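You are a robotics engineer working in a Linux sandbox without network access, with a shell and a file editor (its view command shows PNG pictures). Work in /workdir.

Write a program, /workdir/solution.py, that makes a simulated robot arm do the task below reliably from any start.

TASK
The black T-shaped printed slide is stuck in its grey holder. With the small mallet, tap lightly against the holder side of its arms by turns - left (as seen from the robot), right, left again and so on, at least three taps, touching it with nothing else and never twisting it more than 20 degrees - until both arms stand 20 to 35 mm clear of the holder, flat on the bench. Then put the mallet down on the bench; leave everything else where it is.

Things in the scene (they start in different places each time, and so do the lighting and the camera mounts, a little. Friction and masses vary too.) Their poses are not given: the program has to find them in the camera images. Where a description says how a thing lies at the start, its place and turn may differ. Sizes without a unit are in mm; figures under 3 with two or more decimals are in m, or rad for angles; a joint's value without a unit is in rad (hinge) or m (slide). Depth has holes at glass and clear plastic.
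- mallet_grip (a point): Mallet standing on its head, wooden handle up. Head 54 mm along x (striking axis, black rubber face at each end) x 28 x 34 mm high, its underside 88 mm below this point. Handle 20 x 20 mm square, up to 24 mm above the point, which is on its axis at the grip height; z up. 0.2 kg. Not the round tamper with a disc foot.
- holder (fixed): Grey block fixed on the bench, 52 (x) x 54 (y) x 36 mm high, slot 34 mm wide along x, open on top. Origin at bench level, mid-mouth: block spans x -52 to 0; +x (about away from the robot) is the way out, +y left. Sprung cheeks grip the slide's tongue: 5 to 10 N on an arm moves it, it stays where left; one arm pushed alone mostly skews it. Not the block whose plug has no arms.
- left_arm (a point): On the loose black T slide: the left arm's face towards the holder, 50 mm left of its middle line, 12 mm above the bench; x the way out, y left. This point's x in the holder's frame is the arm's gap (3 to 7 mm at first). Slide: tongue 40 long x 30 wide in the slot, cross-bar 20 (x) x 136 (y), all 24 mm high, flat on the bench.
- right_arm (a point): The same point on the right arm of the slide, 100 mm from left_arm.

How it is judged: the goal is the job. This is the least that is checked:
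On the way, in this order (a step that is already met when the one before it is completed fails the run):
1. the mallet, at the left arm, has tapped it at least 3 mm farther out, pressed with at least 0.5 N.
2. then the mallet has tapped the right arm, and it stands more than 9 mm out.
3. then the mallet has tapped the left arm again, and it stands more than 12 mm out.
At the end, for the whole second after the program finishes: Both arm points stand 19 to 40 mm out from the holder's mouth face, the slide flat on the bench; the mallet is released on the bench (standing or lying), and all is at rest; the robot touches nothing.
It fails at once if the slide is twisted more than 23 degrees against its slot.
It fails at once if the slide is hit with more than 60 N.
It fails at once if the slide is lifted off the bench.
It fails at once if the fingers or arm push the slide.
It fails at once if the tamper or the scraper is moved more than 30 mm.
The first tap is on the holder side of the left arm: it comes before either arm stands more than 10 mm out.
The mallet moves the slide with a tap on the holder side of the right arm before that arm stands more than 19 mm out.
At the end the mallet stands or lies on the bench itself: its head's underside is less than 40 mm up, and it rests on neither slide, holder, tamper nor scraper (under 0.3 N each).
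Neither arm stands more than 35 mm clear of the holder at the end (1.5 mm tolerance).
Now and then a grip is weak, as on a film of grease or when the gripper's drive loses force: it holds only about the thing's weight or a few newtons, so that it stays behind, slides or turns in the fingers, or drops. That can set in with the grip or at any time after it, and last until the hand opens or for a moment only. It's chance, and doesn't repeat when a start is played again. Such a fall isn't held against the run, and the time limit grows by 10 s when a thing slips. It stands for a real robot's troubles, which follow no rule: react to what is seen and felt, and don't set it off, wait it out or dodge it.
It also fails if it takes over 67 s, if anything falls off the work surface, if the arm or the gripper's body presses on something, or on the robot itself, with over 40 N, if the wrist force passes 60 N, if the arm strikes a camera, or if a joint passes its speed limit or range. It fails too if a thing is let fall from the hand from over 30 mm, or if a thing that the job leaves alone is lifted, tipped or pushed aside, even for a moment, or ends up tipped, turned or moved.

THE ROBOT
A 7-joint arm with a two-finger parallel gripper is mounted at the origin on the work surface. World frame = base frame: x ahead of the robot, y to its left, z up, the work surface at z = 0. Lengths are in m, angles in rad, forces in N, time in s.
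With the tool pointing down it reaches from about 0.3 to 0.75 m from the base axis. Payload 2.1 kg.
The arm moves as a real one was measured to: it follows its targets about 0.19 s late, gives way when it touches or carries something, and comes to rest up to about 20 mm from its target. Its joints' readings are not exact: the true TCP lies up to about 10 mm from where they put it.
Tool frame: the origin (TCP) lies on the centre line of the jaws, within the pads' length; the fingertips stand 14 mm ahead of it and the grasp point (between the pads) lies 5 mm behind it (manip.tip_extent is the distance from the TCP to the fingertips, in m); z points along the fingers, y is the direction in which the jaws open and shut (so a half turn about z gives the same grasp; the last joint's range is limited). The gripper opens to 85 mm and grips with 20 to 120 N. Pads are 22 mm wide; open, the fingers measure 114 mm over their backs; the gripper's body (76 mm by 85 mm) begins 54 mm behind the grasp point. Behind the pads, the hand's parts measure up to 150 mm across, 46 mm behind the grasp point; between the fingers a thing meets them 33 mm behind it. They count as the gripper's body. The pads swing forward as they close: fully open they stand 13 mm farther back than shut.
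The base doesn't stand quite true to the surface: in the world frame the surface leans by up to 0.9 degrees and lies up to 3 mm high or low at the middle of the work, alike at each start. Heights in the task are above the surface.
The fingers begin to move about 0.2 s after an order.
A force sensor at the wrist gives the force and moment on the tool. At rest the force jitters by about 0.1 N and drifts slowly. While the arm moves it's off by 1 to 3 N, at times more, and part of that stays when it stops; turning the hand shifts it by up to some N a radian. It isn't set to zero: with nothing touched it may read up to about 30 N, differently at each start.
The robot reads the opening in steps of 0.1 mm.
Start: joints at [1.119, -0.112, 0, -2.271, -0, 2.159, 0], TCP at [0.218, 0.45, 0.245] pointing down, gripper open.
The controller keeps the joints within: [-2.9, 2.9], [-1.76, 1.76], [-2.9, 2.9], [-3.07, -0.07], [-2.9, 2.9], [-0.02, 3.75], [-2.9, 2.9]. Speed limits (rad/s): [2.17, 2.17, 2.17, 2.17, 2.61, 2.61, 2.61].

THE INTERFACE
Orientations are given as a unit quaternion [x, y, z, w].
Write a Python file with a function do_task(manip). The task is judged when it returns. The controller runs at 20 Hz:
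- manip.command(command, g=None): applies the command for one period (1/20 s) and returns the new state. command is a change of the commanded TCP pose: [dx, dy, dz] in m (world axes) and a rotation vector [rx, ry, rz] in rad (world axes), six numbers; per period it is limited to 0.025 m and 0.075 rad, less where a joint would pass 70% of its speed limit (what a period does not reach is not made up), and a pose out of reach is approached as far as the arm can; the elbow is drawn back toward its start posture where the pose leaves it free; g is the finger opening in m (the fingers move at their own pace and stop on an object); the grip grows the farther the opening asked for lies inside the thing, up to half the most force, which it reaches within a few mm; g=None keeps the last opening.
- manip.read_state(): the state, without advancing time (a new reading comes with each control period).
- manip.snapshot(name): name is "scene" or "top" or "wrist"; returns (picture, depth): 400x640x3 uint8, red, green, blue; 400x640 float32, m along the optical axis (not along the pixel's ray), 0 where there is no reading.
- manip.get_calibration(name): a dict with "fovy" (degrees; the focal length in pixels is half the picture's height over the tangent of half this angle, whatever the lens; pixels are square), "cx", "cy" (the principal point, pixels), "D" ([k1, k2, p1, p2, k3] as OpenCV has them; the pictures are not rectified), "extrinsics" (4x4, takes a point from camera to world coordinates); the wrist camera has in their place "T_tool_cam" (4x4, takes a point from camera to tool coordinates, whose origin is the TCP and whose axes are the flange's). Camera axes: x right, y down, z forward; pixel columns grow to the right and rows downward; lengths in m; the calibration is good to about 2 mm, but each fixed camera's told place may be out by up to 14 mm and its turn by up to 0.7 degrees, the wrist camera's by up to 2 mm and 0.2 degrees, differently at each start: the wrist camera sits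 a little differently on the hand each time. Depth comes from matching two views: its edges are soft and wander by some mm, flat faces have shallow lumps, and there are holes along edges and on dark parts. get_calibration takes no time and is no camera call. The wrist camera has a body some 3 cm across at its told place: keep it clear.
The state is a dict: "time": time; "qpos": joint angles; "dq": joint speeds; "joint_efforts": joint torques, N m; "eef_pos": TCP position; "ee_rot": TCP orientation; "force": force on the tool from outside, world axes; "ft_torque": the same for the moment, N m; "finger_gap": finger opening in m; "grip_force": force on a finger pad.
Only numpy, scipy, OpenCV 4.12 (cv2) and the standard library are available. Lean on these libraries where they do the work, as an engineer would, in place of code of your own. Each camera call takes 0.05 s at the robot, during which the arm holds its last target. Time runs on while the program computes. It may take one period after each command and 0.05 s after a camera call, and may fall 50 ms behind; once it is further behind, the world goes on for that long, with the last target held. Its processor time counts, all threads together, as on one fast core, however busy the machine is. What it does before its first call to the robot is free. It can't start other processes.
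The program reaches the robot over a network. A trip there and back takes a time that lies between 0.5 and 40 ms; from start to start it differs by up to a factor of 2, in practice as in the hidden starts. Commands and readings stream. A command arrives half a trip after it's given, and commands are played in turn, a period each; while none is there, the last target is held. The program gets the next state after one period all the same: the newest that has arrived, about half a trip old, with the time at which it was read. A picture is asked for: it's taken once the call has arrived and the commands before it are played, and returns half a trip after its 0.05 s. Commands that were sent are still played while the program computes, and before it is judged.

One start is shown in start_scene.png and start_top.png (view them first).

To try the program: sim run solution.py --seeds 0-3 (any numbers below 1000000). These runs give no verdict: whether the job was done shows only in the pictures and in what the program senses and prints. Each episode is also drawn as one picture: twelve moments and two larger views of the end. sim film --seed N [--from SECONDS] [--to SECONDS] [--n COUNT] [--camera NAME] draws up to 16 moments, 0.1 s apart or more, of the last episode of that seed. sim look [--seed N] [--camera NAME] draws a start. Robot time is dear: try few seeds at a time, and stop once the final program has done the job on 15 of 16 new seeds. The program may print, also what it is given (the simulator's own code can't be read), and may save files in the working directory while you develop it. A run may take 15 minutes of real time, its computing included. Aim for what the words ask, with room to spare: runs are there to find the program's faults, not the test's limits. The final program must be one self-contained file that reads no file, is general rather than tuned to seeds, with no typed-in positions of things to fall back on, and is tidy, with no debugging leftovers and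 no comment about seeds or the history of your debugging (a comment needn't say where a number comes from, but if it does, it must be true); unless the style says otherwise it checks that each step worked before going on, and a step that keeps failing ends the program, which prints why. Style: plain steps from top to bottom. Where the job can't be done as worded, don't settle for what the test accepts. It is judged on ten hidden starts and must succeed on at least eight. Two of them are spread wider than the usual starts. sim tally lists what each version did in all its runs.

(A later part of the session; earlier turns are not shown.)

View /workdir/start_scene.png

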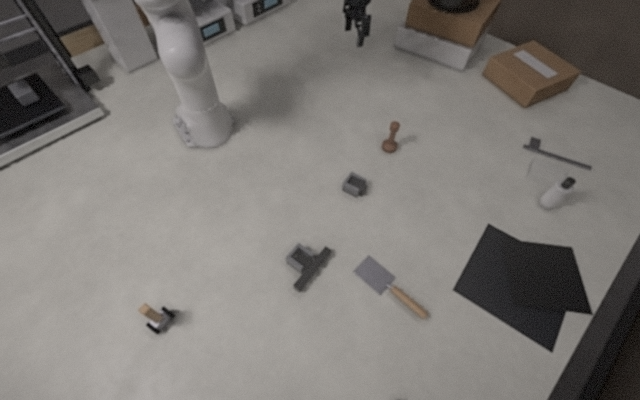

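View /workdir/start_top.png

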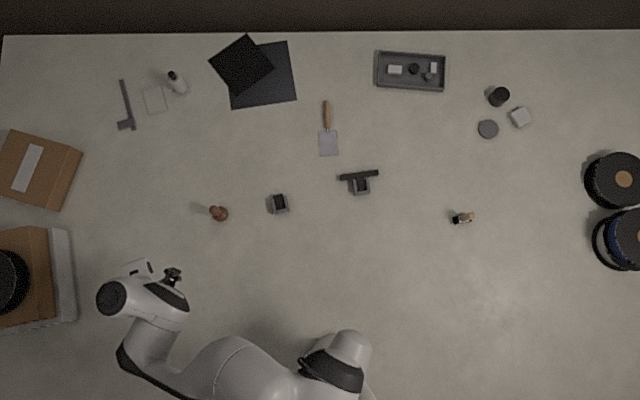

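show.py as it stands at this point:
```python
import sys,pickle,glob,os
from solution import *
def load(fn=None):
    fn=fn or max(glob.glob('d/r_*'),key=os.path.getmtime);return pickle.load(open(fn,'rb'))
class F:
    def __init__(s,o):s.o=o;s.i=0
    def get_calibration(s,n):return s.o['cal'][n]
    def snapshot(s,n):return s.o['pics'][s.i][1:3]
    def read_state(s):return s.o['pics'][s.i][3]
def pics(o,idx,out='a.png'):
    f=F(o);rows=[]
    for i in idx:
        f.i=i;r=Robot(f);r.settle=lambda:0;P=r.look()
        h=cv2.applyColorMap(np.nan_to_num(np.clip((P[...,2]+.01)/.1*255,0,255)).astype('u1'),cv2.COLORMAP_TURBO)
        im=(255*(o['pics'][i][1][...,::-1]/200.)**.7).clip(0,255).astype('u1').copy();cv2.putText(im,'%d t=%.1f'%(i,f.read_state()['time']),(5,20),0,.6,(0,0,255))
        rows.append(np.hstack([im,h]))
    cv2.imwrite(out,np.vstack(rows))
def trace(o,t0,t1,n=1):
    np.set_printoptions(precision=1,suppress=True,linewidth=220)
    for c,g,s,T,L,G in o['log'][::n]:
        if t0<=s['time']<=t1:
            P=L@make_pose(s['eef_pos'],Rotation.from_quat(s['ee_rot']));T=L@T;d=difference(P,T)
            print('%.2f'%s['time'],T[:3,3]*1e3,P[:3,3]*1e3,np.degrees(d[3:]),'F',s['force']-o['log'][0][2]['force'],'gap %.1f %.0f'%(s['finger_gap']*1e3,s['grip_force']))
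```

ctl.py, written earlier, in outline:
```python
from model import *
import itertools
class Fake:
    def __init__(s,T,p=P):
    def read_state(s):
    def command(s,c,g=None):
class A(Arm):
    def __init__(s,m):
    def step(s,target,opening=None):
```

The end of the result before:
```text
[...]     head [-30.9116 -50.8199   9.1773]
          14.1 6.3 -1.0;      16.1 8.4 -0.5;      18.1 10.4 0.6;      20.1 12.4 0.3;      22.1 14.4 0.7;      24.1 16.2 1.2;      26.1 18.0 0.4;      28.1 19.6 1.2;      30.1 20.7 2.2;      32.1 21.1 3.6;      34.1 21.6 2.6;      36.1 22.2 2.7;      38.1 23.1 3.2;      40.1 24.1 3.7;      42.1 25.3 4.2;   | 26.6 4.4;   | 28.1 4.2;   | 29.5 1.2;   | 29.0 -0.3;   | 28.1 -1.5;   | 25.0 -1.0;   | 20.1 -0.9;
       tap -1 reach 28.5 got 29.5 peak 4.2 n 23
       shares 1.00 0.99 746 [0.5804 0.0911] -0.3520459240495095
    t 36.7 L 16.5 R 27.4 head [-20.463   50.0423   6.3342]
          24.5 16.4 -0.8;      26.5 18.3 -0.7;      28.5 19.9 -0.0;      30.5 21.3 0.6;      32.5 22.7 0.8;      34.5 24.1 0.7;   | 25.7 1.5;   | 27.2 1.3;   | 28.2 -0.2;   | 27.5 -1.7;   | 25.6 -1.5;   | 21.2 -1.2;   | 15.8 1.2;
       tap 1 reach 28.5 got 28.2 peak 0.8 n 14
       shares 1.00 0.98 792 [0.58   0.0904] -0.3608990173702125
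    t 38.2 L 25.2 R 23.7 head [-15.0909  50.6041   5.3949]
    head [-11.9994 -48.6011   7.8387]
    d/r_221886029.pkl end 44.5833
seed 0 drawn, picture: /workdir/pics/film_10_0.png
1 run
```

```bash
cd /workdir; python3 -c "
from show import *
o=load();print(len(o['pics']));pics(o,[6,12,14,15]);trace(o,5,12,4);trace(o,12,24,2)"
```

View /workdir/a.png

View /workdir/pics/film_10_0.png

```text
19
5.18 [ 401.2 -455.7  148.5] [ 401.6 -448.7  151.9] [ 0.4 -0.7  0.2] F [ 1.9 -3.9 -0.9] gap 70.0 0
5.38 [ 400.  -457.3  145. ] [ 398.7 -453.1  142.9] [ 0.3 -0.8 -0.7] F [ 2.  -1.8 -0.2] gap 70.0 0
5.58 [ 400.  -457.3  145. ] [ 401.1 -452.3  143. ] [-0.  -0.3  0.6] F [ 2.1 -1.8  0.3] gap 70.0 0
5.93 [ 399.8 -457.4  145.5] [ 401.4 -454.5  143.9] [-0.2 -0.2  1.2] F [ 2.7 -1.6  0.1] gap 70.0 0
6.13 [ 399.8 -457.4  141.7] [ 401.3 -454.5  143.4] [-0.  -0.4  1.2] F [ 2.  -1.7  0. ] gap 70.0 0
6.33 [ 400.1 -457.4  123.8] [ 399.8 -454.7  134.1] [ 0.3 -0.4  1. ] F [ 1.4 -2.6  1.8] gap 70.0 0
6.53 [ 400.4 -457.3  100.2] [ 398.3 -455.6  109.5] [ 0.2 -0.2  1. ] F [ 0.8 -3.1  0.3] gap 70.0 0
6.73 [ 400.6 -457.3   85. ] [ 398.8 -456.2   87.7] [ 0.1 -0.   1. ] F [ 2.1 -2.4 -0.5] gap 70.0 0
6.93 [ 400.7 -457.3   83. ] [ 399.9 -456.3   83. ] [ 0.1 -0.2  0.8] F [ 2.3 -1.8  0.3] gap 70.0 0
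7.13 [ 400.7 -457.3   83. ] [ 401.6 -456.4   83.9] [-0.3  0.1  0.5] F [ 1.9 -1.6  0.4] gap 70.0 0
7.33 [ 400.7 -457.3   83. ] [ 402.2 -456.2   83.8] [-0.3  0.1  0.3] F [ 2.4 -1.8 -0.3] gap 70.0 0
7.53 [ 400.7 -457.3   83. ] [ 401.6 -456.8   83.5] [-0.2  0.1  0.2] F [ 2.6 -1.7 -0.2] gap 61.8 0
7.73 [ 400.7 -457.3   83. ] [ 401.2 -457.2   83.2] [-0.2  0.1  0.1] F [ 2.6 -1.5 -0.1] gap 31.8 0
7.93 [ 400.7 -457.3   83. ] [ 401.4 -457.1   83.1] [-0.1  0.   0.1] F [ 2.6 -1.2  0.6] gap 19.4 60
8.28 [ 400.8 -457.2   83.4] [ 401.4 -457.1   83.5] [-0.1  0.   0.1] F [ 2.7 -1.4  0.3] gap 19.4 60
8.47 [ 400.8 -457.2   84.9] [ 401.4 -457.1   83.6] [-0.1  0.   0. ] F [ 2.4 -2.  -1.6] gap 19.4 60
8.68 [ 401.3 -457.1   93.3] [ 401.4 -456.8   89.2] [-0.2  0.5 -0.3] F [ 2.5 -2.5 -3.1] gap 19.4 60
8.88 [ 401.5 -457.1   97.5] [ 403.3 -456.5   99. ] [-0.3  0.5 -0.3] F [ 2.2 -1.8 -2.2] gap 19.4 60
9.07 [ 401.5 -457.1   97.5] [ 402.4 -457.2   99.4] [-0.1  0.3 -0.6] F [ 2.  -2.4 -2. ] gap 19.4 60
9.36 [ 401.5 -457.1   97.5] [ 401.4 -458.    99.1] [ 0.1  0.1 -0.8] F [ 2.4 -1.6 -1.9] gap 19.4 60
9.56 [ 401.7 -455.2   97.5] [ 401.9 -457.    98.7] [ 0.2  0.1 -0.8] F [ 2.5 -2.1 -1.8] gap 19.4 60
9.76 [ 403.  -438.8   97.5] [ 403.1 -448.8   95.5] [-0.2  0.2 -0.7] F [ 2.8 -3.1 -2. ] gap 19.4 60
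9.96 [ 406.  -402.1   97.5] [ 405.6 -418.6   95.4] [-0.1  0.1 -1.1] F [ 0.7 -2.4 -3.5] gap 19.4 60
10.16 [ 409.6 -358.5   97.5] [ 409.7 -372.8   98.4] [-0.   0.  -1.1] F [ 1.3  0.3 -3.7] gap 19.4 60
10.36 [ 413.2 -314.6   97.5] [ 412.1 -327.9   99.8] [ 0.   0.  -1.1] F [ 2.2 -2.9 -2.3] gap 19.4 60
10.56 [ 416.8 -270.7   97.5] [ 414.1 -284.9   99.3] [ 0.1  0.  -1.2] F [ 2.9 -1.7 -1.8] gap 19.4 60
10.76 [ 420.3 -226.9   97.5] [ 417.1 -241.6   98.6] [ 0.1  0.  -1.2] F [ 0.7 -2.8 -0.1] gap 19.4 60
10.96 [ 423.9 -183.    97.5] [ 420.5 -198.4   98.4] [ 0.1  0.  -1.3] F [ 3.6 -1.2 -2.6] gap 19.4 60
11.16 [ 427.5 -139.2   97.5] [ 423.8 -156.1   98.3] [-0.   0.  -1.4] F [ 0.4  0.3 -2.9] gap 19.4 60
11.36 [431.1 -95.3  97.5] [ 427.1 -114.5   98.1] [-0.  -0.  -1.8] F [ 1.3 -2.2 -1.8] gap 19.4 60
11.56 [434.7 -51.5  97.5] [430.8 -71.9  98. ] [ 0.  -0.  -1.9] F [ 0.5 -1.5 -1.5] gap 19.4 60
11.76 [438.4  -7.6  97.5] [434.6 -29.   97.9] [ 0.  -0.  -2.2] F [ 2.  -2.  -1.1] gap 19.4 60
11.96 [443.   36.1  97.5] [437.6  14.4  98.6] [ 0.  -0.  -3.2] F [ 2.7 -1.3 -2.8] gap 19.4 60
12.06 [445.6  57.9  97.5] [441.1  36.1  99.1] [-0.   0.2 -3.3] F [ 1.   0.9 -3.2] gap 19.4 60
12.16 [448.5  79.8  97.5] [445.1  57.7  99.2] [-0.   0.3 -3.4] F [ 1.2 -0.1 -3.5] gap 19.4 60
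12.26 [451.3 101.1  97.5] [448.8  79.4  98.9] [ 0.   0.4 -3.4] F [ 0.5  2.3 -2. ] gap 19.4 60
12.36 [453.9 120.3  97.5] [452.1 100.4  98.3] [ 0.1  0.5 -3. ] F [ 1.6  2.  -3.4] gap 19.4 60
12.46 [455.9 135.4  97.5] [454.8 118.9  97.6] [ 0.1  0.5 -2.4] F [-1.3  2.  -0.8] gap 19.4 60
12.56 [457.2 144.8  97.5] [456.9 132.5  97. ] [ 0.2  0.5 -1.6] F [ 0.1  2.9 -2.1] gap 19.4 60
12.66 [457.7 149.1  97.5] [458.  140.6  96.6] [ 0.3  0.5 -1. ] F [ 0.2  0.4 -1.6] gap 19.4 60
12.76 [457.9 150.4  97.5] [457.9 144.3  96.3] [ 0.3  0.5 -0.7] F [-0.3  0.7 -1.6] gap 19.4 60
12.86 [457.9 150.5  97.5] [457.6 145.   96.2] [ 0.2  0.5 -0.6] F [-0.3  0.5 -2.1] gap 19.4 60
12.96 [457.9 150.5  97.5] [457.8 144.1  96. ] [ 0.1  0.5 -0.7] F [ 0.1 -0.2 -1.5] gap 19.4 60
13.06 [457.9 150.5  97.5] [458.  143.2  95.8] [ 0.   0.5 -0.8] F [ 0.  -0.1 -1.9] gap 19.4 60
13.23 [459.6 151.1  87.2] [459.4 143.9  85.3] [-0.1  0.5 -0.7] F [-0.1  0.2 -2.1] gap 19.4 60
13.33 [460.4 151.6  87.3] [459.2 144.3  85.2] [-0.1  0.5 -0.6] F [-0.5 -0.  -2. ] gap 19.4 60
13.43 [464.3 154.2  87.8] [459.8 145.5  85.5] [-0.2  0.5 -0.5] F [-1.5 -0.1 -1.7] gap 19.4 60
13.53 [473.3 160.3  88.8] [463.9 150.4  87. ] [-0.2  0.5 -0.5] F [-1.7  0.8 -3.2] gap 19.4 60
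13.63 [486.5 168.5  90.2] [473.4 159.5  89.4] [-0.   0.6 -0.5] F [-2.3  0.  -3. ] gap 19.4 60
13.73 [501.5 174.3  91.5] [488.2 169.8  91.8] [ 0.2  0.5 -0.5] F [-1.7  1.5 -1.4] gap 19.4 60
13.83 [517.  174.   92.2] [505.2 175.2  93.2] [ 0.3  0.3 -0.6] F [-1.9  0.7 -1.6] gap 19.4 60
13.93 [532.6 168.4  92.5] [522.6 171.7  93. ] [ 0.3  0.1 -0.7] F [-1.6  0.5 -1.5] gap 19.4 60
14.03 [546.2 161.4  92.5] [539.  162.6  91.8] [ 0.1  0.  -0.6] F [-0.8  0.5 -1.3] gap 19.4 60
14.13 [555.  156.8  92.5] [552.  154.7  90.6] [-0.  -0.1 -0.4] F [ 0.5 -0.4 -2.2] gap 19.4 60
14.23 [558.5 155.   92.5] [559.2 151.   89.8] [-0.1 -0.1 -0.3] F [ 0.3 -0.3 -2.1] gap 19.4 60
14.33 [559.  154.7  92.5] [560.6 150.4  89.6] [-0.1 -0.2 -0.3] F [-0.6  0.1 -1.7] gap 19.4 60
14.43 [559.  154.7  92.5] [560.4 151.2  89.6] [-0.1 -0.2 -0.2] F [-0.3 -0.1 -2.5] gap 19.4 60
14.53 [559.  154.7  92.5] [560.1 152.1  89.5] [-0.1 -0.2 -0.1] F [-0.   0.3 -1.7] gap 19.4 60
14.72 [559.1 154.3  93.3] [559.9 152.2  90. ] [-0.3 -0.2  0. ] F [-0.3 -0.1 -2.1] gap 19.4 60
14.82 [562.9 152.9  93.3] [560. 152.  90.] [-0.3 -0.2  0. ] F [-1.5  1.2 -2.3] gap 19.4 60
14.92 [566.6 151.5  93.3] [562.6 149.1  91. ] [-0.5 -0.1  0. ] F [-0.5 -0.6 -2.8] gap 19.4 60
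15.02 [570.4 150.1  93.3] [566.5 145.7  92.4] [-0.6 -0.2 -0. ] F [-1.  -0.7 -2.7] gap 19.4 60
15.12 [574.1 148.7  93.3] [570.4 143.2  93.4] [-0.7 -0.3 -0. ] F [-0.4  0.3 -1.7] gap 19.4 60
15.22 [577.9 147.3  93.3] [574.1 141.5  93.6] [-0.7 -0.3 -0. ] F [-0.1  0.1 -2.1] gap 19.4 60
15.32 [581.6 145.9  93.3] [577.6 140.2  93.4] [-0.7 -0.3 -0. ] F [-2.2  0.1 -0.4] gap 19.4 60
15.42 [570.4 150.1  93.3] [578.2 140.3  93.2] [-0.6  0.1 -0.1] F [-2.1 -1.3 -1.1] gap 19.4 60
15.52 [562.3 153.2  93.3] [574.5 143.9  92.3] [-0.5 -0.1  0.1] F [ 0.4 -0.8 -1.7] gap 19.4 60
15.62 [562.3 153.2  93.3] [566.5 149.3  90.7] [-0.5 -0.   0.2] F [-1.8  0.7 -1.6] gap 19.4 60
15.72 [562.3 153.2  93.3] [565.8 150.6  90.4] [-0.5  0.   0.3] F [-0.1  0.6 -1.7] gap 19.4 60
15.82 [562.3 153.2  93.3] [566.1 149.6  90.3] [-0.5  0.   0.2] F [-0.2  0.2 -2.2] gap 19.4 60
15.92 [562.3 153.2  93.3] [566.3 148.6  90.2] [-0.5  0.   0.1] F [-0.2  0.3 -2.5] gap 19.4 60
16.10 [562.2 153.1  93.2] [566.1 148.7  90.1] [-0.5  0.1 -0.1] F [ 0.2  0.5 -1.7] gap 19.4 60
16.20 [562.1 153.2  93.2] [566.  149.3  90.1] [-0.5  0.1 -0.1] F [-0.2  0.1 -2.2] gap 19.4 60
16.30 [560.  154.4  93.2] [565.6 150.1  90.2] [-0.5  0.1 -0.1] F [ 0.3 -0.6 -2.3] gap 19.4 60
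16.40 [553.2 158.1  93.1] [563.  152.7  90.7] [-0.4 -0.1  0.2] F [-0.3 -1.4 -1.7] gap 19.4 60
16.50 [541.1 164.8  92.9] [554.6 158.9  91.6] [-0.4 -0.3  0.5] F [ 1.1 -0.3 -1.5] gap 19.4 60
16.60 [526.6 171.4  92.7] [540.1 168.   92.6] [-0.4 -0.3  0.6] F [-0.4 -0.3 -1.9] gap 19.4 60
16.70 [513.7 172.2  92.6] [523.4 175.5  93.7] [-0.4 -0.3  0.7] F [-1.7  2.8 -2.1] gap 19.4 60
16.80 [504.2 164.   92.5] [509.1 175.   94.5] [-0.2 -0.2  0.3] F [-0.7  3.4 -1.6] gap 19.4 60
16.90 [497.1 149.2  92.5] [500.1 162.4  95. ] [ 0.3 -0.  -0.2] F [ 0.9  2.1 -1.9] gap 19.4 60
17.00 [490.8 132.4  92.5] [495.1 141.4  95.2] [ 0.4  0.1 -0.4] F [-0.4 -0.2 -1.9] gap 19.4 60
17.10 [484.5 115.6  92.5] [490.1 120.5  95.1] [ 0.4  0.1 -0.5] F [ 1.2 -0.3 -0.7] gap 19.4 60
17.20 [478.5  98.8  92.5] [484.  103.2  94.8] [ 0.3  0.1 -0.5] F [ 0.5 -1.1 -2.5] gap 19.4 60
17.30 [475.3  83.7  92.5] [477.5  88.3  94.3] [ 0.3  0.1 -0.4] F [-2.2  0.4 -2. ] gap 19.4 60
17.40 [479.1  72.3  92.5] [473.8  75.5  93.7] [ 0.2  0.2 -0.3] F [-2.8 -0.5 -2.4] gap 19.4 60
17.50 [491.   65.3  92.5] [477.3  67.   93.7] [ 0.2  0.3 -0.3] F [-2.3 -0.2 -2.5] gap 19.4 60
17.60 [506.2  61.1  92.5] [490.1  63.2  94.4] [ 0.1  0.3 -0.2] F [-1.3  0.8 -3.8] gap 19.4 60
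17.70 [518.   58.4  92.5] [508.2  61.4  95.1] [ 0.   0.2 -0.2] F [-1.3  0.2 -1.8] gap 19.4 60
17.80 [523.5  57.2  92.5] [522.4  59.6  94.6] [ 0.  -0.1 -0.2] F [ 1.8 -0.1 -0.8] gap 19.4 60
17.90 [524.7  56.9  92.5] [527.6  58.4  93.2] [-0.  -0.2 -0.1] F [ 1.   0.5 -2.3] gap 19.4 60
18.00 [524.7  56.9  92.5] [527.5  58.3  92.5] [-0.  -0.1 -0.1] F [-0.1  0.2 -1.3] gap 19.4 60
18.10 [524.7  56.9  92.5] [527.   58.3  92.2] [-0.  -0.  -0.1] F [-0.2 -0.2 -1.8] gap 19.4 60
18.28 [526.5  56.4  93.5] [526.   58.4  92.6] [-0.   0.  -0.1] F [ 0.1  0.3 -2.2] gap 19.4 60
18.38 [530.2  55.   93.5] [526.8  57.5  92.7] [-0.   0.1 -0.1] F [ 0.2  0.7 -1.3] gap 19.4 60
18.48 [534.   53.6  93.5] [529.8  55.4  93.2] [-0.1  0.  -0. ] F [-0.4 -0.3 -2.5] gap 19.4 60
18.58 [537.7  52.2  93.5] [533.3  53.4  93.7] [-0.1 -0.  -0. ] F [-0.7  0.5 -1.6] gap 19.4 60
18.68 [541.4  50.8  93.5] [537.   51.7  94. ] [-0.1 -0.1 -0. ] F [-0.8  0.5 -2. ] gap 19.4 60
18.78 [545.2  49.4  93.5] [540.7  50.4  93.9] [-0.1 -0.1  0. ] F [-0.3  0.6 -1.3] gap 19.4 60
18.88 [548.9  48.   93.5] [544.3  49.   93.8] [-0.1 -0.   0. ] F [-2.   1.2  0.7] gap 19.4 60
18.98 [545.2  49.4  93.5] [545.   48.8  93.8] [-0.1  0.5  0.1] F [-3.3  0.8 -0.4] gap 19.4 60
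19.08 [534.   53.6  93.5] [544.4  49.2  93.6] [-0.1  0.5  0.1] F [ 0.9 -0.4 -2.2] gap 19.4 60
19.18 [529.1  55.4  93.5] [538.1  51.5  92.3] [-0.   0.   0.2] F [-1.1 -0.4 -1. ] gap 19.4 60
19.28 [529.1  55.4  93.5] [530.9  53.2  90.9] [-0.   0.3  0.4] F [-2.1  0.5 -2.6] gap 19.4 60
19.38 [528.9  55.5  93.5] [530.7  53.2  90.9] [-0.   0.3  0.4] F [-1.   0.3 -2.1] gap 19.4 60
19.48 [526.6  56.   93.4] [530.4  53.2  91. ] [-0.   0.2  0.4] F [-0.1  0.1 -2.6] gap 19.4 60
19.58 [519.1  57.8  93.3] [527.9  54.1  91.7] [ 0.  -0.1  0.2] F [ 1.7 -0.1 -2.3] gap 19.4 60
19.68 [505.6  60.9  93.1] [519.1  57.5  92.6] [ 0.1 -0.4  0.1] F [ 0.6  0.5 -3.1] gap 19.4 60
19.78 [490.   65.4  92.8] [503.4  63.   93.7] [ 0.1 -0.4  0.1] F [ 0.5 -0.1 -2.4] gap 19.4 60
19.88 [478.5  72.8  92.6] [485.3  69.4  94.8] [ 0.1 -0.3  0.2] F [-2.6 -1.2 -2.8] gap 19.4 60
19.98 [475.3  84.5  92.5] [472.   77.8  95.3] [ 0.1 -0.1  0.2] F [-1.9 -1.6 -2. ] gap 19.4 60
20.08 [478.8  99.9  92.5] [469.7  90.2  95.3] [ 0.1 -0.1  0.3] F [-1.7 -0.6 -3.7] gap 19.4 60
20.18 [484.9 116.7  92.5] [475.3 105.4  95.4] [0.1 0.1 0.3] F [-1.1 -0.7 -1.6] gap 19.4 60
20.28 [491.2 133.5  92.5] [484.6 121.5  95.4] [0.2 0.1 0.2] F [-0.2 -0.8 -0.8] gap 19.4 60
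20.38 [497.6 150.3  92.5] [493.3 137.6  94.8] [0.2 0.1 0.2] F [ 0.5  0.1 -1.9] gap 19.4 60
20.48 [504.8 164.7  92.5] [500.6 153.7  93.9] [0.2 0.1 0.1] F [-1.5  0.2 -1.5] gap 19.4 60
20.58 [514.6 172.4  92.5] [508.2 167.2  92.9] [0.2 0.1 0. ] F [ 0.1  1.3 -1.8] gap 19.4 60
20.68 [527.7 171.1  92.5] [518.2 173.3  92.2] [ 0.2  0.1 -0.1] F [-0.2  1.5 -3.1] gap 19.4 60
20.78 [542.  164.6  92.5] [531.9 170.   91.9] [ 0.2  0.1 -0.3] F [-2.5  0.1 -1.6] gap 19.4 60
20.88 [553.5 158.4  92.5] [547.1 160.8  91.7] [ 0.2  0.  -0.5] F [ 0.9 -0.6 -2.4] gap 19.4 60
20.98 [559.5 155.2  92.5] [558.5 152.9  91.5] [ 0.1 -0.1 -0.6] F [ 1.  -2.1 -2. ] gap 19.4 60
21.08 [561.1 154.3  92.5] [563.  150.   91.2] [ 0.1 -0.2 -0.5] F [ 0.9 -1.1 -2. ] gap 19.4 60
21.18 [561.2 154.3  92.5] [563.  150.3  91.1] [ 0.1 -0.2 -0.4] F [-0.2  0.3 -1.7] gap 19.4 60
21.28 [561.2 154.3  92.5] [562.8 151.2  91.2] [ 0.1 -0.2 -0.3] F [-0.4  0.9 -1.8] gap 19.4 60
21.38 [561.2 154.3  92.5] [562.5 152.1  91.1] [ 0.1 -0.2 -0.2] F [-0.5  0.5 -1.9] gap 19.4 60
21.64 [561.3 154.1  91.5] [562.3 153.1  90.1] [ 0.1 -0.2 -0.1] F [-0.2  0.6 -2.3] gap 19.4 60
21.74 [565.1 152.7  91.5] [562.4 153.   90.1] [ 0.1 -0.2 -0.1] F [-1.1  1.  -2.4] gap 19.4 60
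21.84 [568.8 151.3  91.5] [564.4 151.3  90.7] [-0.  -0.1 -0.1] F [ 0.4  0.5 -1.5] gap 19.4 60
21.94 [572.6 149.9  91.5] [567.6 149.6  91.5] [-0.1 -0.1 -0. ] F [-0.   0.9 -1.2] gap 19.4 60
22.04 [576.3 148.5  91.5] [571.2 148.1  92.1] [-0.1 -0.1 -0. ] F [-0.5  0.3 -1.4] gap 19.4 60
22.14 [580.  147.   91.5] [574.9 146.8  92.2] [-0.2 -0.1  0. ] F [ 0.2  0.5 -2.1] gap 19.4 60
22.24 [583.8 145.6  91.5] [578.6 145.5  92.1] [-0.3 -0.2  0. ] F [-1.   0.3 -1.5] gap 19.4 60
22.34 [587.5 144.2  91.5] [580.8 144.3  91.9] [-0.3  0.1  0.1] F [-2.6  1.5 -0.2] gap 19.4 60
22.44 [591.3 142.8  91.5] [581.8 144.   92.1] [-0.4  0.4  0.2] F [-3.5  1.5 -0.9] gap 19.4 60
22.54 [595.  141.4  91.5] [582.9 143.6  92.2] [-0.4  0.7  0.2] F [-4.6  1.5 -0.2] gap 19.4 61
22.64 [598.8 140.   91.5] [584.3 142.8  92.2] [-0.4  1.   0.1] F [-5.7  1.1 -0.1] gap 19.4 61
22.74 [602.5 138.5  91.5] [586.7 141.4  92.2] [-0.4  1.1  0.1] F [-5.3  1.3  0.6] gap 19.4 61
22.84 [591.3 142.8  91.5] [589.4 139.7  92.1] [-0.5  1.2  0. ] F [-1.6  0.9  0.4] gap 19.4 61
22.94 [580.  147.   91.5] [588.  140.9  91.5] [-0.4  0.7  0.2] F [-0.1  0.6 -1.2] gap 19.4 60
23.04 [568.8 151.3  91.5] [581.7 144.8  90.1] [-0.2  0.1  0.4] F [-0.3 -0.6 -1.5] gap 19.4 60
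23.14 [566.3 152.2  91.5] [571.4 149.7  89. ] [-0.1 -0.   0.5] F [-2.7  1.5 -1.8] gap 19.4 60
23.24 [566.3 152.2  91.5] [568.7 151.1  89. ] [-0.2  0.1  0.6] F [-0.9  0.1 -1.6] gap 19.4 60
23.51 [566.3 152.1  91.6] [569.  150.   89.2] [-0.2  0.1  0.5] F [-0.1  0.4 -1.7] gap 19.4 60
23.61 [565.5 152.5  91.6] [569.  150.   89.2] [-0.2  0.1  0.5] F [-0.2  0.3 -2. ] gap 19.4 60
23.71 [561.3 154.7  91.6] [568.8 150.2  89.3] [-0.2  0.   0.4] F [-0.2 -0.5 -1.8] gap 19.4 60
23.81 [551.6 159.7  91.8] [564.9 153.   89.7] [-0.1 -0.1  0.4] F [ 2.2 -0.2 -2.3] gap 19.4 60
23.91 [537.6 166.9  92. ] [554.3 159.7  90.4] [ 0.  -0.2  0.3] F [ 1.6 -1.2 -2.1] gap 19.4 60
```

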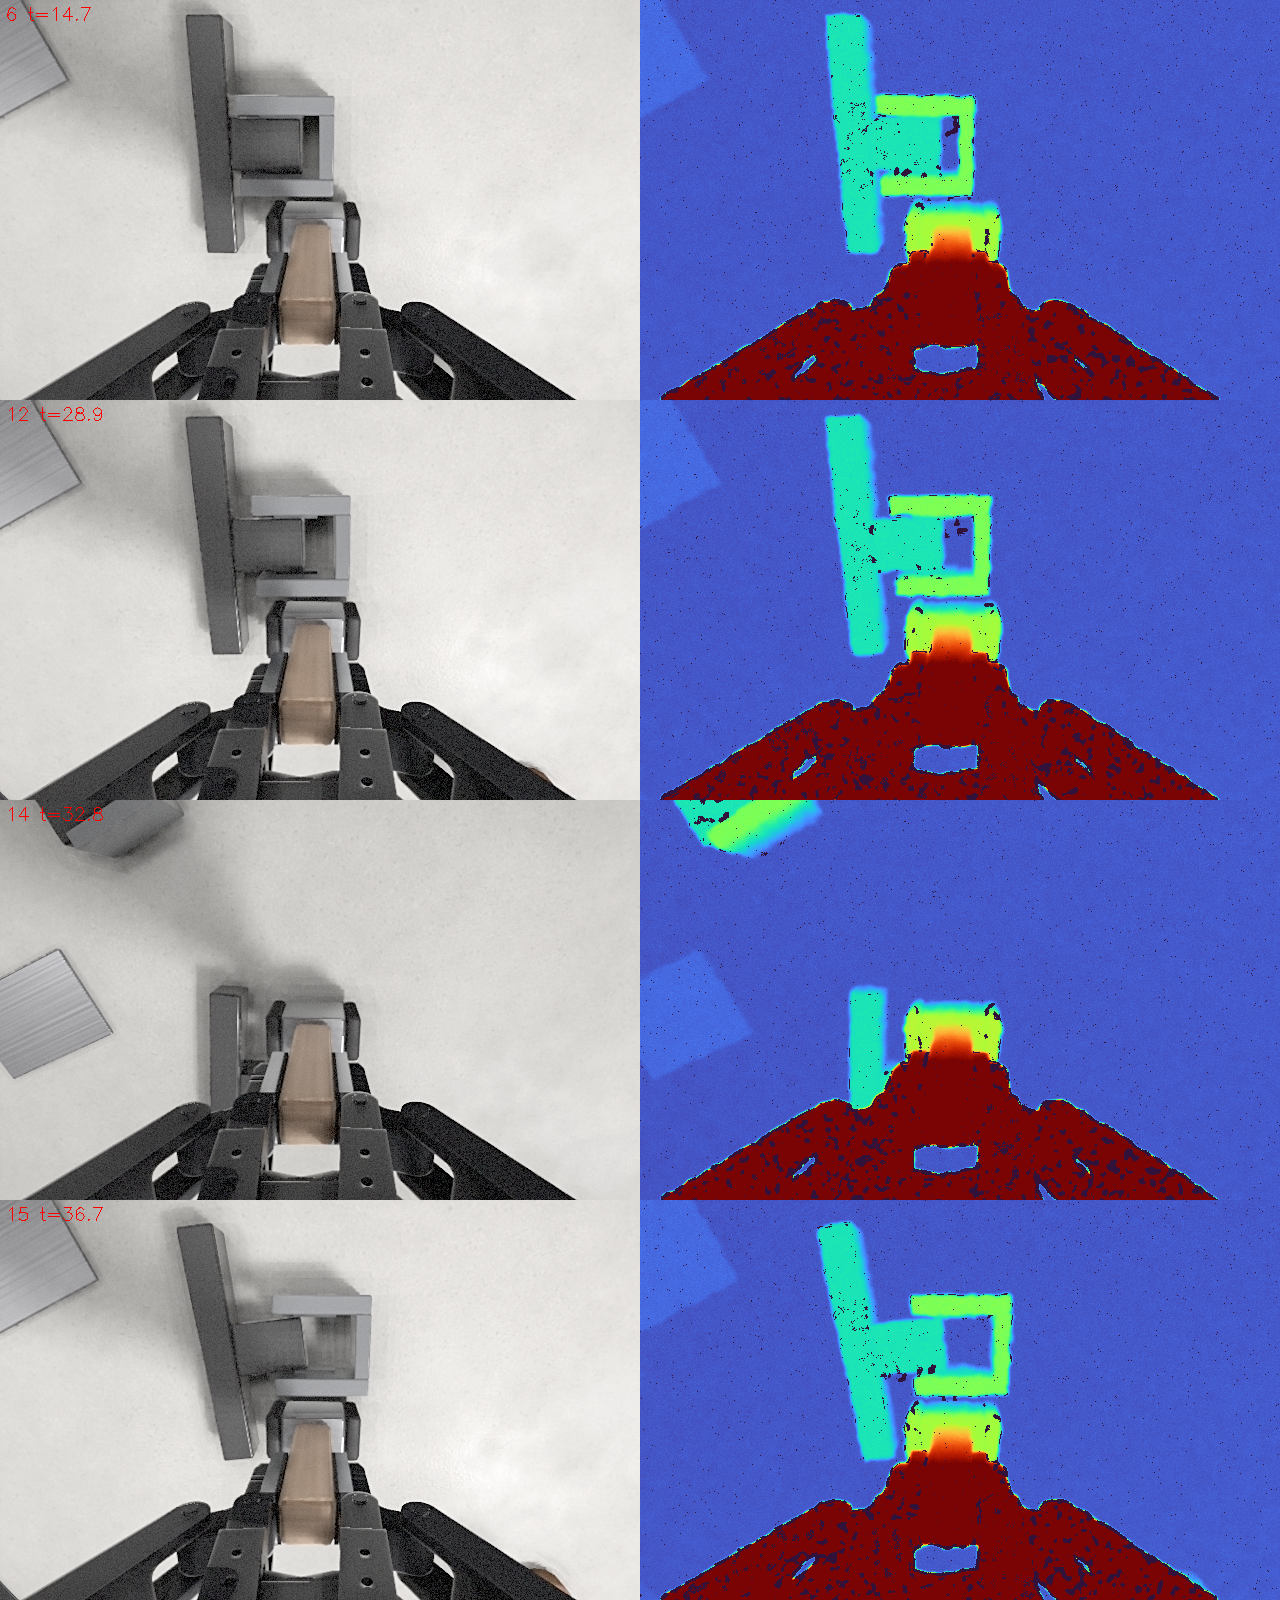

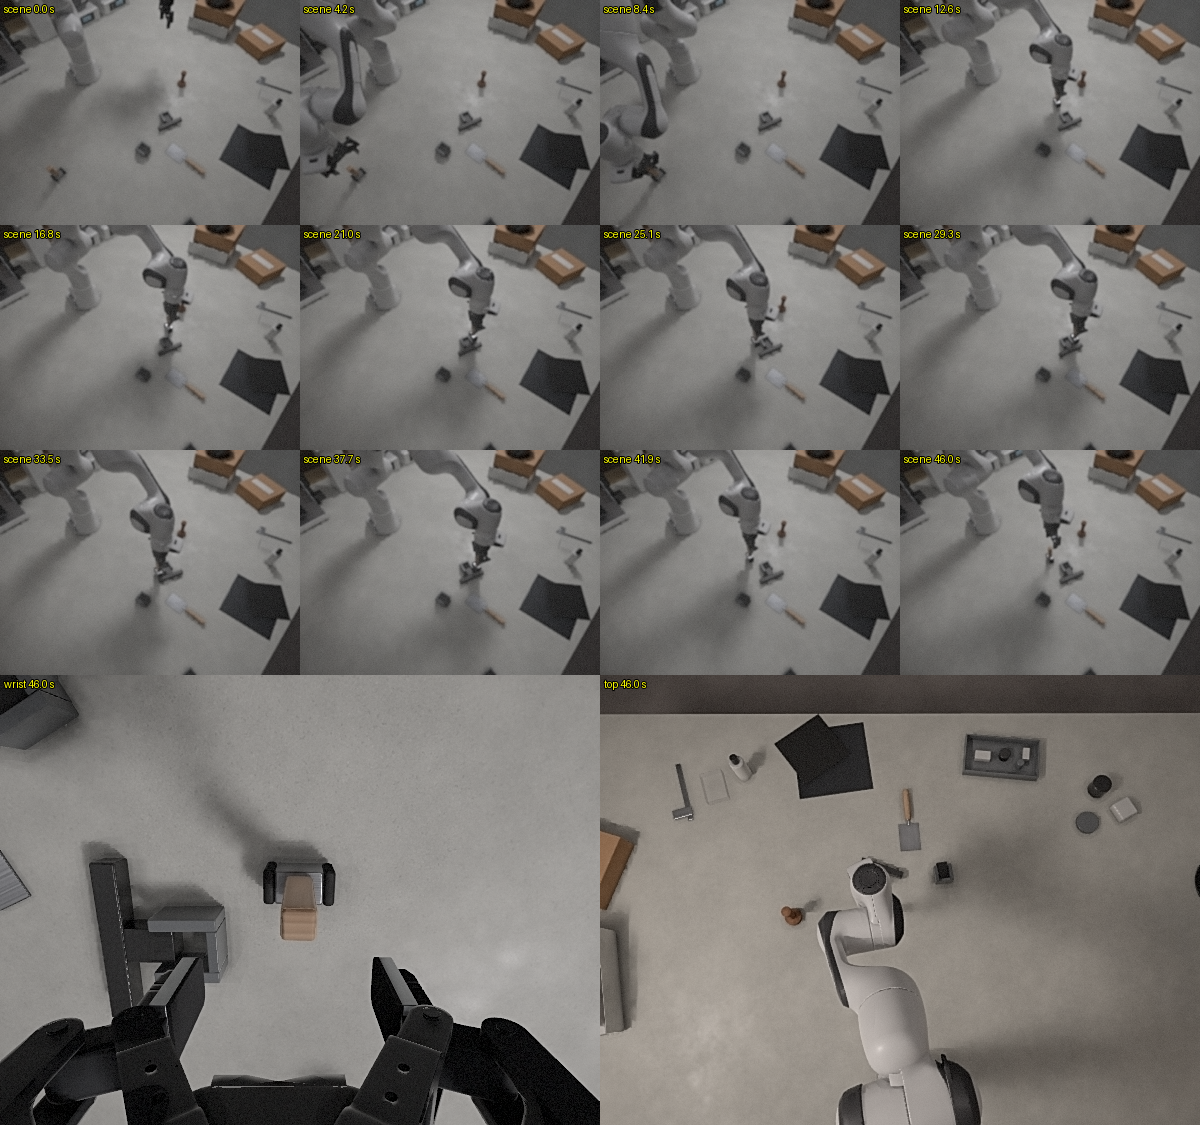

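```bash
cd /workdir; cat > t6.py <<'E'
from show import *
import time
np.set_printoptions(precision=1,suppress=True)
o=load(sys.argv[1] if len(sys.argv)>1 else None);f=F(o)
for i in range(3,len(o['pics'])):
    f.i=i;r=Robot(f);r.settle=lambda:0;P=r.look();r.grip=o['pics'][max(i,4)][4]
    t=time.time();M=r.mallet()
    p=P[150:360:2,220:420:2].reshape(-1,3);l=apply(np.linalg.inv(M),p)
    m=(distance_to(MALLET,M,p)<.008)&(l[:,2]>.008)&(l[:,2]<.06)|((distance_to(MALLET,M,p)<.008)&(l[:,2]>.06)&(abs(l[:,0])<.007))
    pose,sh=fit_shape(MALLET,M,p[m],free=(0,1,2,3,4))
    d=difference(np.linalg.inv(M)@pose,np.eye(4))
    h=l[(distance_to(MALLET,M,p)<.008)&(l[:,2]>.02)&(l[:,2]<.04)]
    print(i,m.sum(),d[:3]*1e3,np.degrees(d[3:]),round(sh,2),np.percentile(h[:,0],[1,99])*1e3,'%.3f'%(time.time()-t))
E
python3 t6.py
cat > tapsim.py <<'E'
from ctl import *
def sim_tap(Fs,dist,v,pred,H=flat_pose(.58,.09,-.35),gain=1,verbose=False,ks=1500):
    W=lambda x,y,z=.092:H@tool_down(x,y,np.pi/2,z)
    f=Fake(W(-.1,.06));a=Arm(f);a.move(W(-.04,.052),speed=.18);a.settle()
    out=H[:3,0];face=lambda T:(apply(T,(0,0,.075))-H[:3,3])@out+.027
    st=dict(x=.003,F=0,t=0,mx=0)
    m=f.m;run=m.run
    def run2(qd,n=10):
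        for k in range(10):
            Fs_,E=kin(m.q);x=face(E);pen=x-st['x'];F=max(pen,0)*ks
            if F>Fs:st['x']=x-Fs/ks;F=Fs
            st['t']+=.005*(F>0);st['mx']=max(st['mx'],x)
            p=P.copy();p[15:22]+=J_at(Fs_,apply(E,(0,0,.075)))[:3].T@(-F*out);m.p=p;run(qd,1)
    m.run=run2
    reach=.003+dist;start=a.target;now=face(a.pose());x0=now;adv=[0]*4;trim=a.trim.copy()
    for c in range(50):
        give=max(x0+adv[-1-a.DELAY]-now,0)
        adv.append(max(adv[-1],min(adv[-1]+v*.05,reach-x0+gain*give)))
        a.trim=trim.copy();a.step(make_pose(adv[-1]*out)@start)
        before,now=now,face(a.pose())
        if verbose:print('%.1f %.1f'%((x0+adv[-1])*1e3,now*1e3),end='; ')
        pen=now-.003
        if now>=reach-.0007 or (now+pred*(now-before)>=reach and adv[-1]-adv[-2]<.5*v*.05):break
    a.trim=trim.copy()
    a.move(make_pose(-.0*out)@start,speed=.2,ease=.04);a.settle()
    return (st['mx']-reach)*1e3,st['t']
if __name__=='__main__':
  for v,pred,gain in ((.05,1,1),(.08,0,1),(.08,1,1),(.08,2,1),(.12,1,1),(.08,1,.9),(.08,2,1.1)):
    print(v,pred,gain,' '.join('%5.1f/%.2f'%sim_tap(F,d,v,pred,gain=gain) for F,d in ((1.5,.01),(5,.009),(10,.009),(5,.016),(10,.016))))
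  sim_tap(5,.009,.08,1,verbose=True)
E
OMP_NUM_THREADS=1 python3 tapsim.py
```

```text
3 1943 [-1.2  1.9 -0.3] [ 0.4 -0.1 -0. ] 0.98 [-28.3  26.7] 0.059
4 1932 [-1.   1.9 -0.4] [ 0.5 -0.1  0. ] 0.98 [-28.6  25.8] 0.056
5 1958 [-0.7  2.  -0.2] [ 0.5 -0.   0. ] 0.98 [-28.3  26.4] 0.049
6 1981 [-1.1  2.  -0.3] [ 0.6  0.4 -0. ] 0.97 [-28.5  26.5] 0.056
7 2015 [-0.8  2.  -0.4] [0.5 0.  0. ] 0.95 [-28.2  26.5] 0.053
8 1921 [-1.   2.1 -0.2] [ 0.7 -0.2 -0. ] 0.97 [-28.1  26.4] 0.053
9 1968 [-1.3  2.  -0.2] [ 0.5  0.2 -0. ] 0.97 [-28.7  25.8] 0.051
10 2002 [-0.8  2.  -0.3] [0.5 0.1 0. ] 0.96 [-28.6  26.2] 0.054
11 1978 [-1.5  2.  -0.4] [ 0.5 -0.  -0. ] 0.98 [-28.9  26. ] 0.063
12 2015 [-1.2  2.  -0.3] [ 0.6  0.1 -0. ] 0.97 [-28.7  26.1] 0.046
13 1986 [-1.6  1.9 -0.4] [0.4 0.4 0. ] 0.96 [-28.3  26.4] 0.052
14 1966 [-0.8  2.  -0.3] [ 0.5 -0.3 -0. ] 0.98 [-28.5  26.6] 0.041
15 1987 [-0.4  2.  -0.3] [ 0.5  0.2 -0. ] 0.97 [-28.   26.4] 0.044
16 2000 [-1.1  1.9 -0.3] [0.5 0.2 0. ] 0.98 [-28.8  26.1] 0.050
17 1986 [-1.8  2.  -0.3] [ 0.5 -0.  -0. ] 0.97 [-28.8  26.2] 0.046
18 327 [11.7 -1.5 -2.6] [-2.7  4.1 -0. ] 0.93 [-13.8   4.8] 0.064
0.05 1 1  -0.3/0.76  -0.5/1.04  -0.5/1.77  -0.8/0.79  -0.5/1.38
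0.08 0 1  -0.5/1.04  -0.4/1.32  -0.5/1.75  -0.3/0.97  -0.5/1.31
0.08 1 1  -1.4/0.31  -0.4/1.32  -0.5/1.75  -0.3/0.97  -0.5/1.31
0.08 2 1  -1.4/0.25  -4.1/0.29  -4.5/0.30  -2.2/0.67  -1.0/0.96
0.12 1 1   1.2/0.27  -1.8/0.30  -3.0/0.31  -0.5/1.27  -0.4/1.51
0.08 1 0.9  -1.5/0.31  -1.3/2.42  -2.5/2.45  -1.2/2.42  -2.3/2.46
0.08 2 1.1  -1.3/0.25  -4.1/0.29  -4.5/0.30  -1.4/0.62   1.1/0.91
-9.0 -13.2; -5.0 -13.3; -1.0 -13.2; 3.0 -10.0; 7.0 -5.9; 11.0 -1.6; 12.6 2.7; 12.6 6.4; 12.6 7.9; 15.1 7.1; 17.6 6.2; 18.4 6.1; 18.5 8.5; 18.6 10.0; 19.6 9.6; 20.8 9.5; 21.0 9.5; 21.1 10.0; 21.6 10.6; 22.2 10.5; 22.5 10.5; 22.6 10.6; 23.0 10.9; 23.3 10.9; 23.6 10.9; 23.7 11.1; 23.9 11.3; 24.0 11.4;
```

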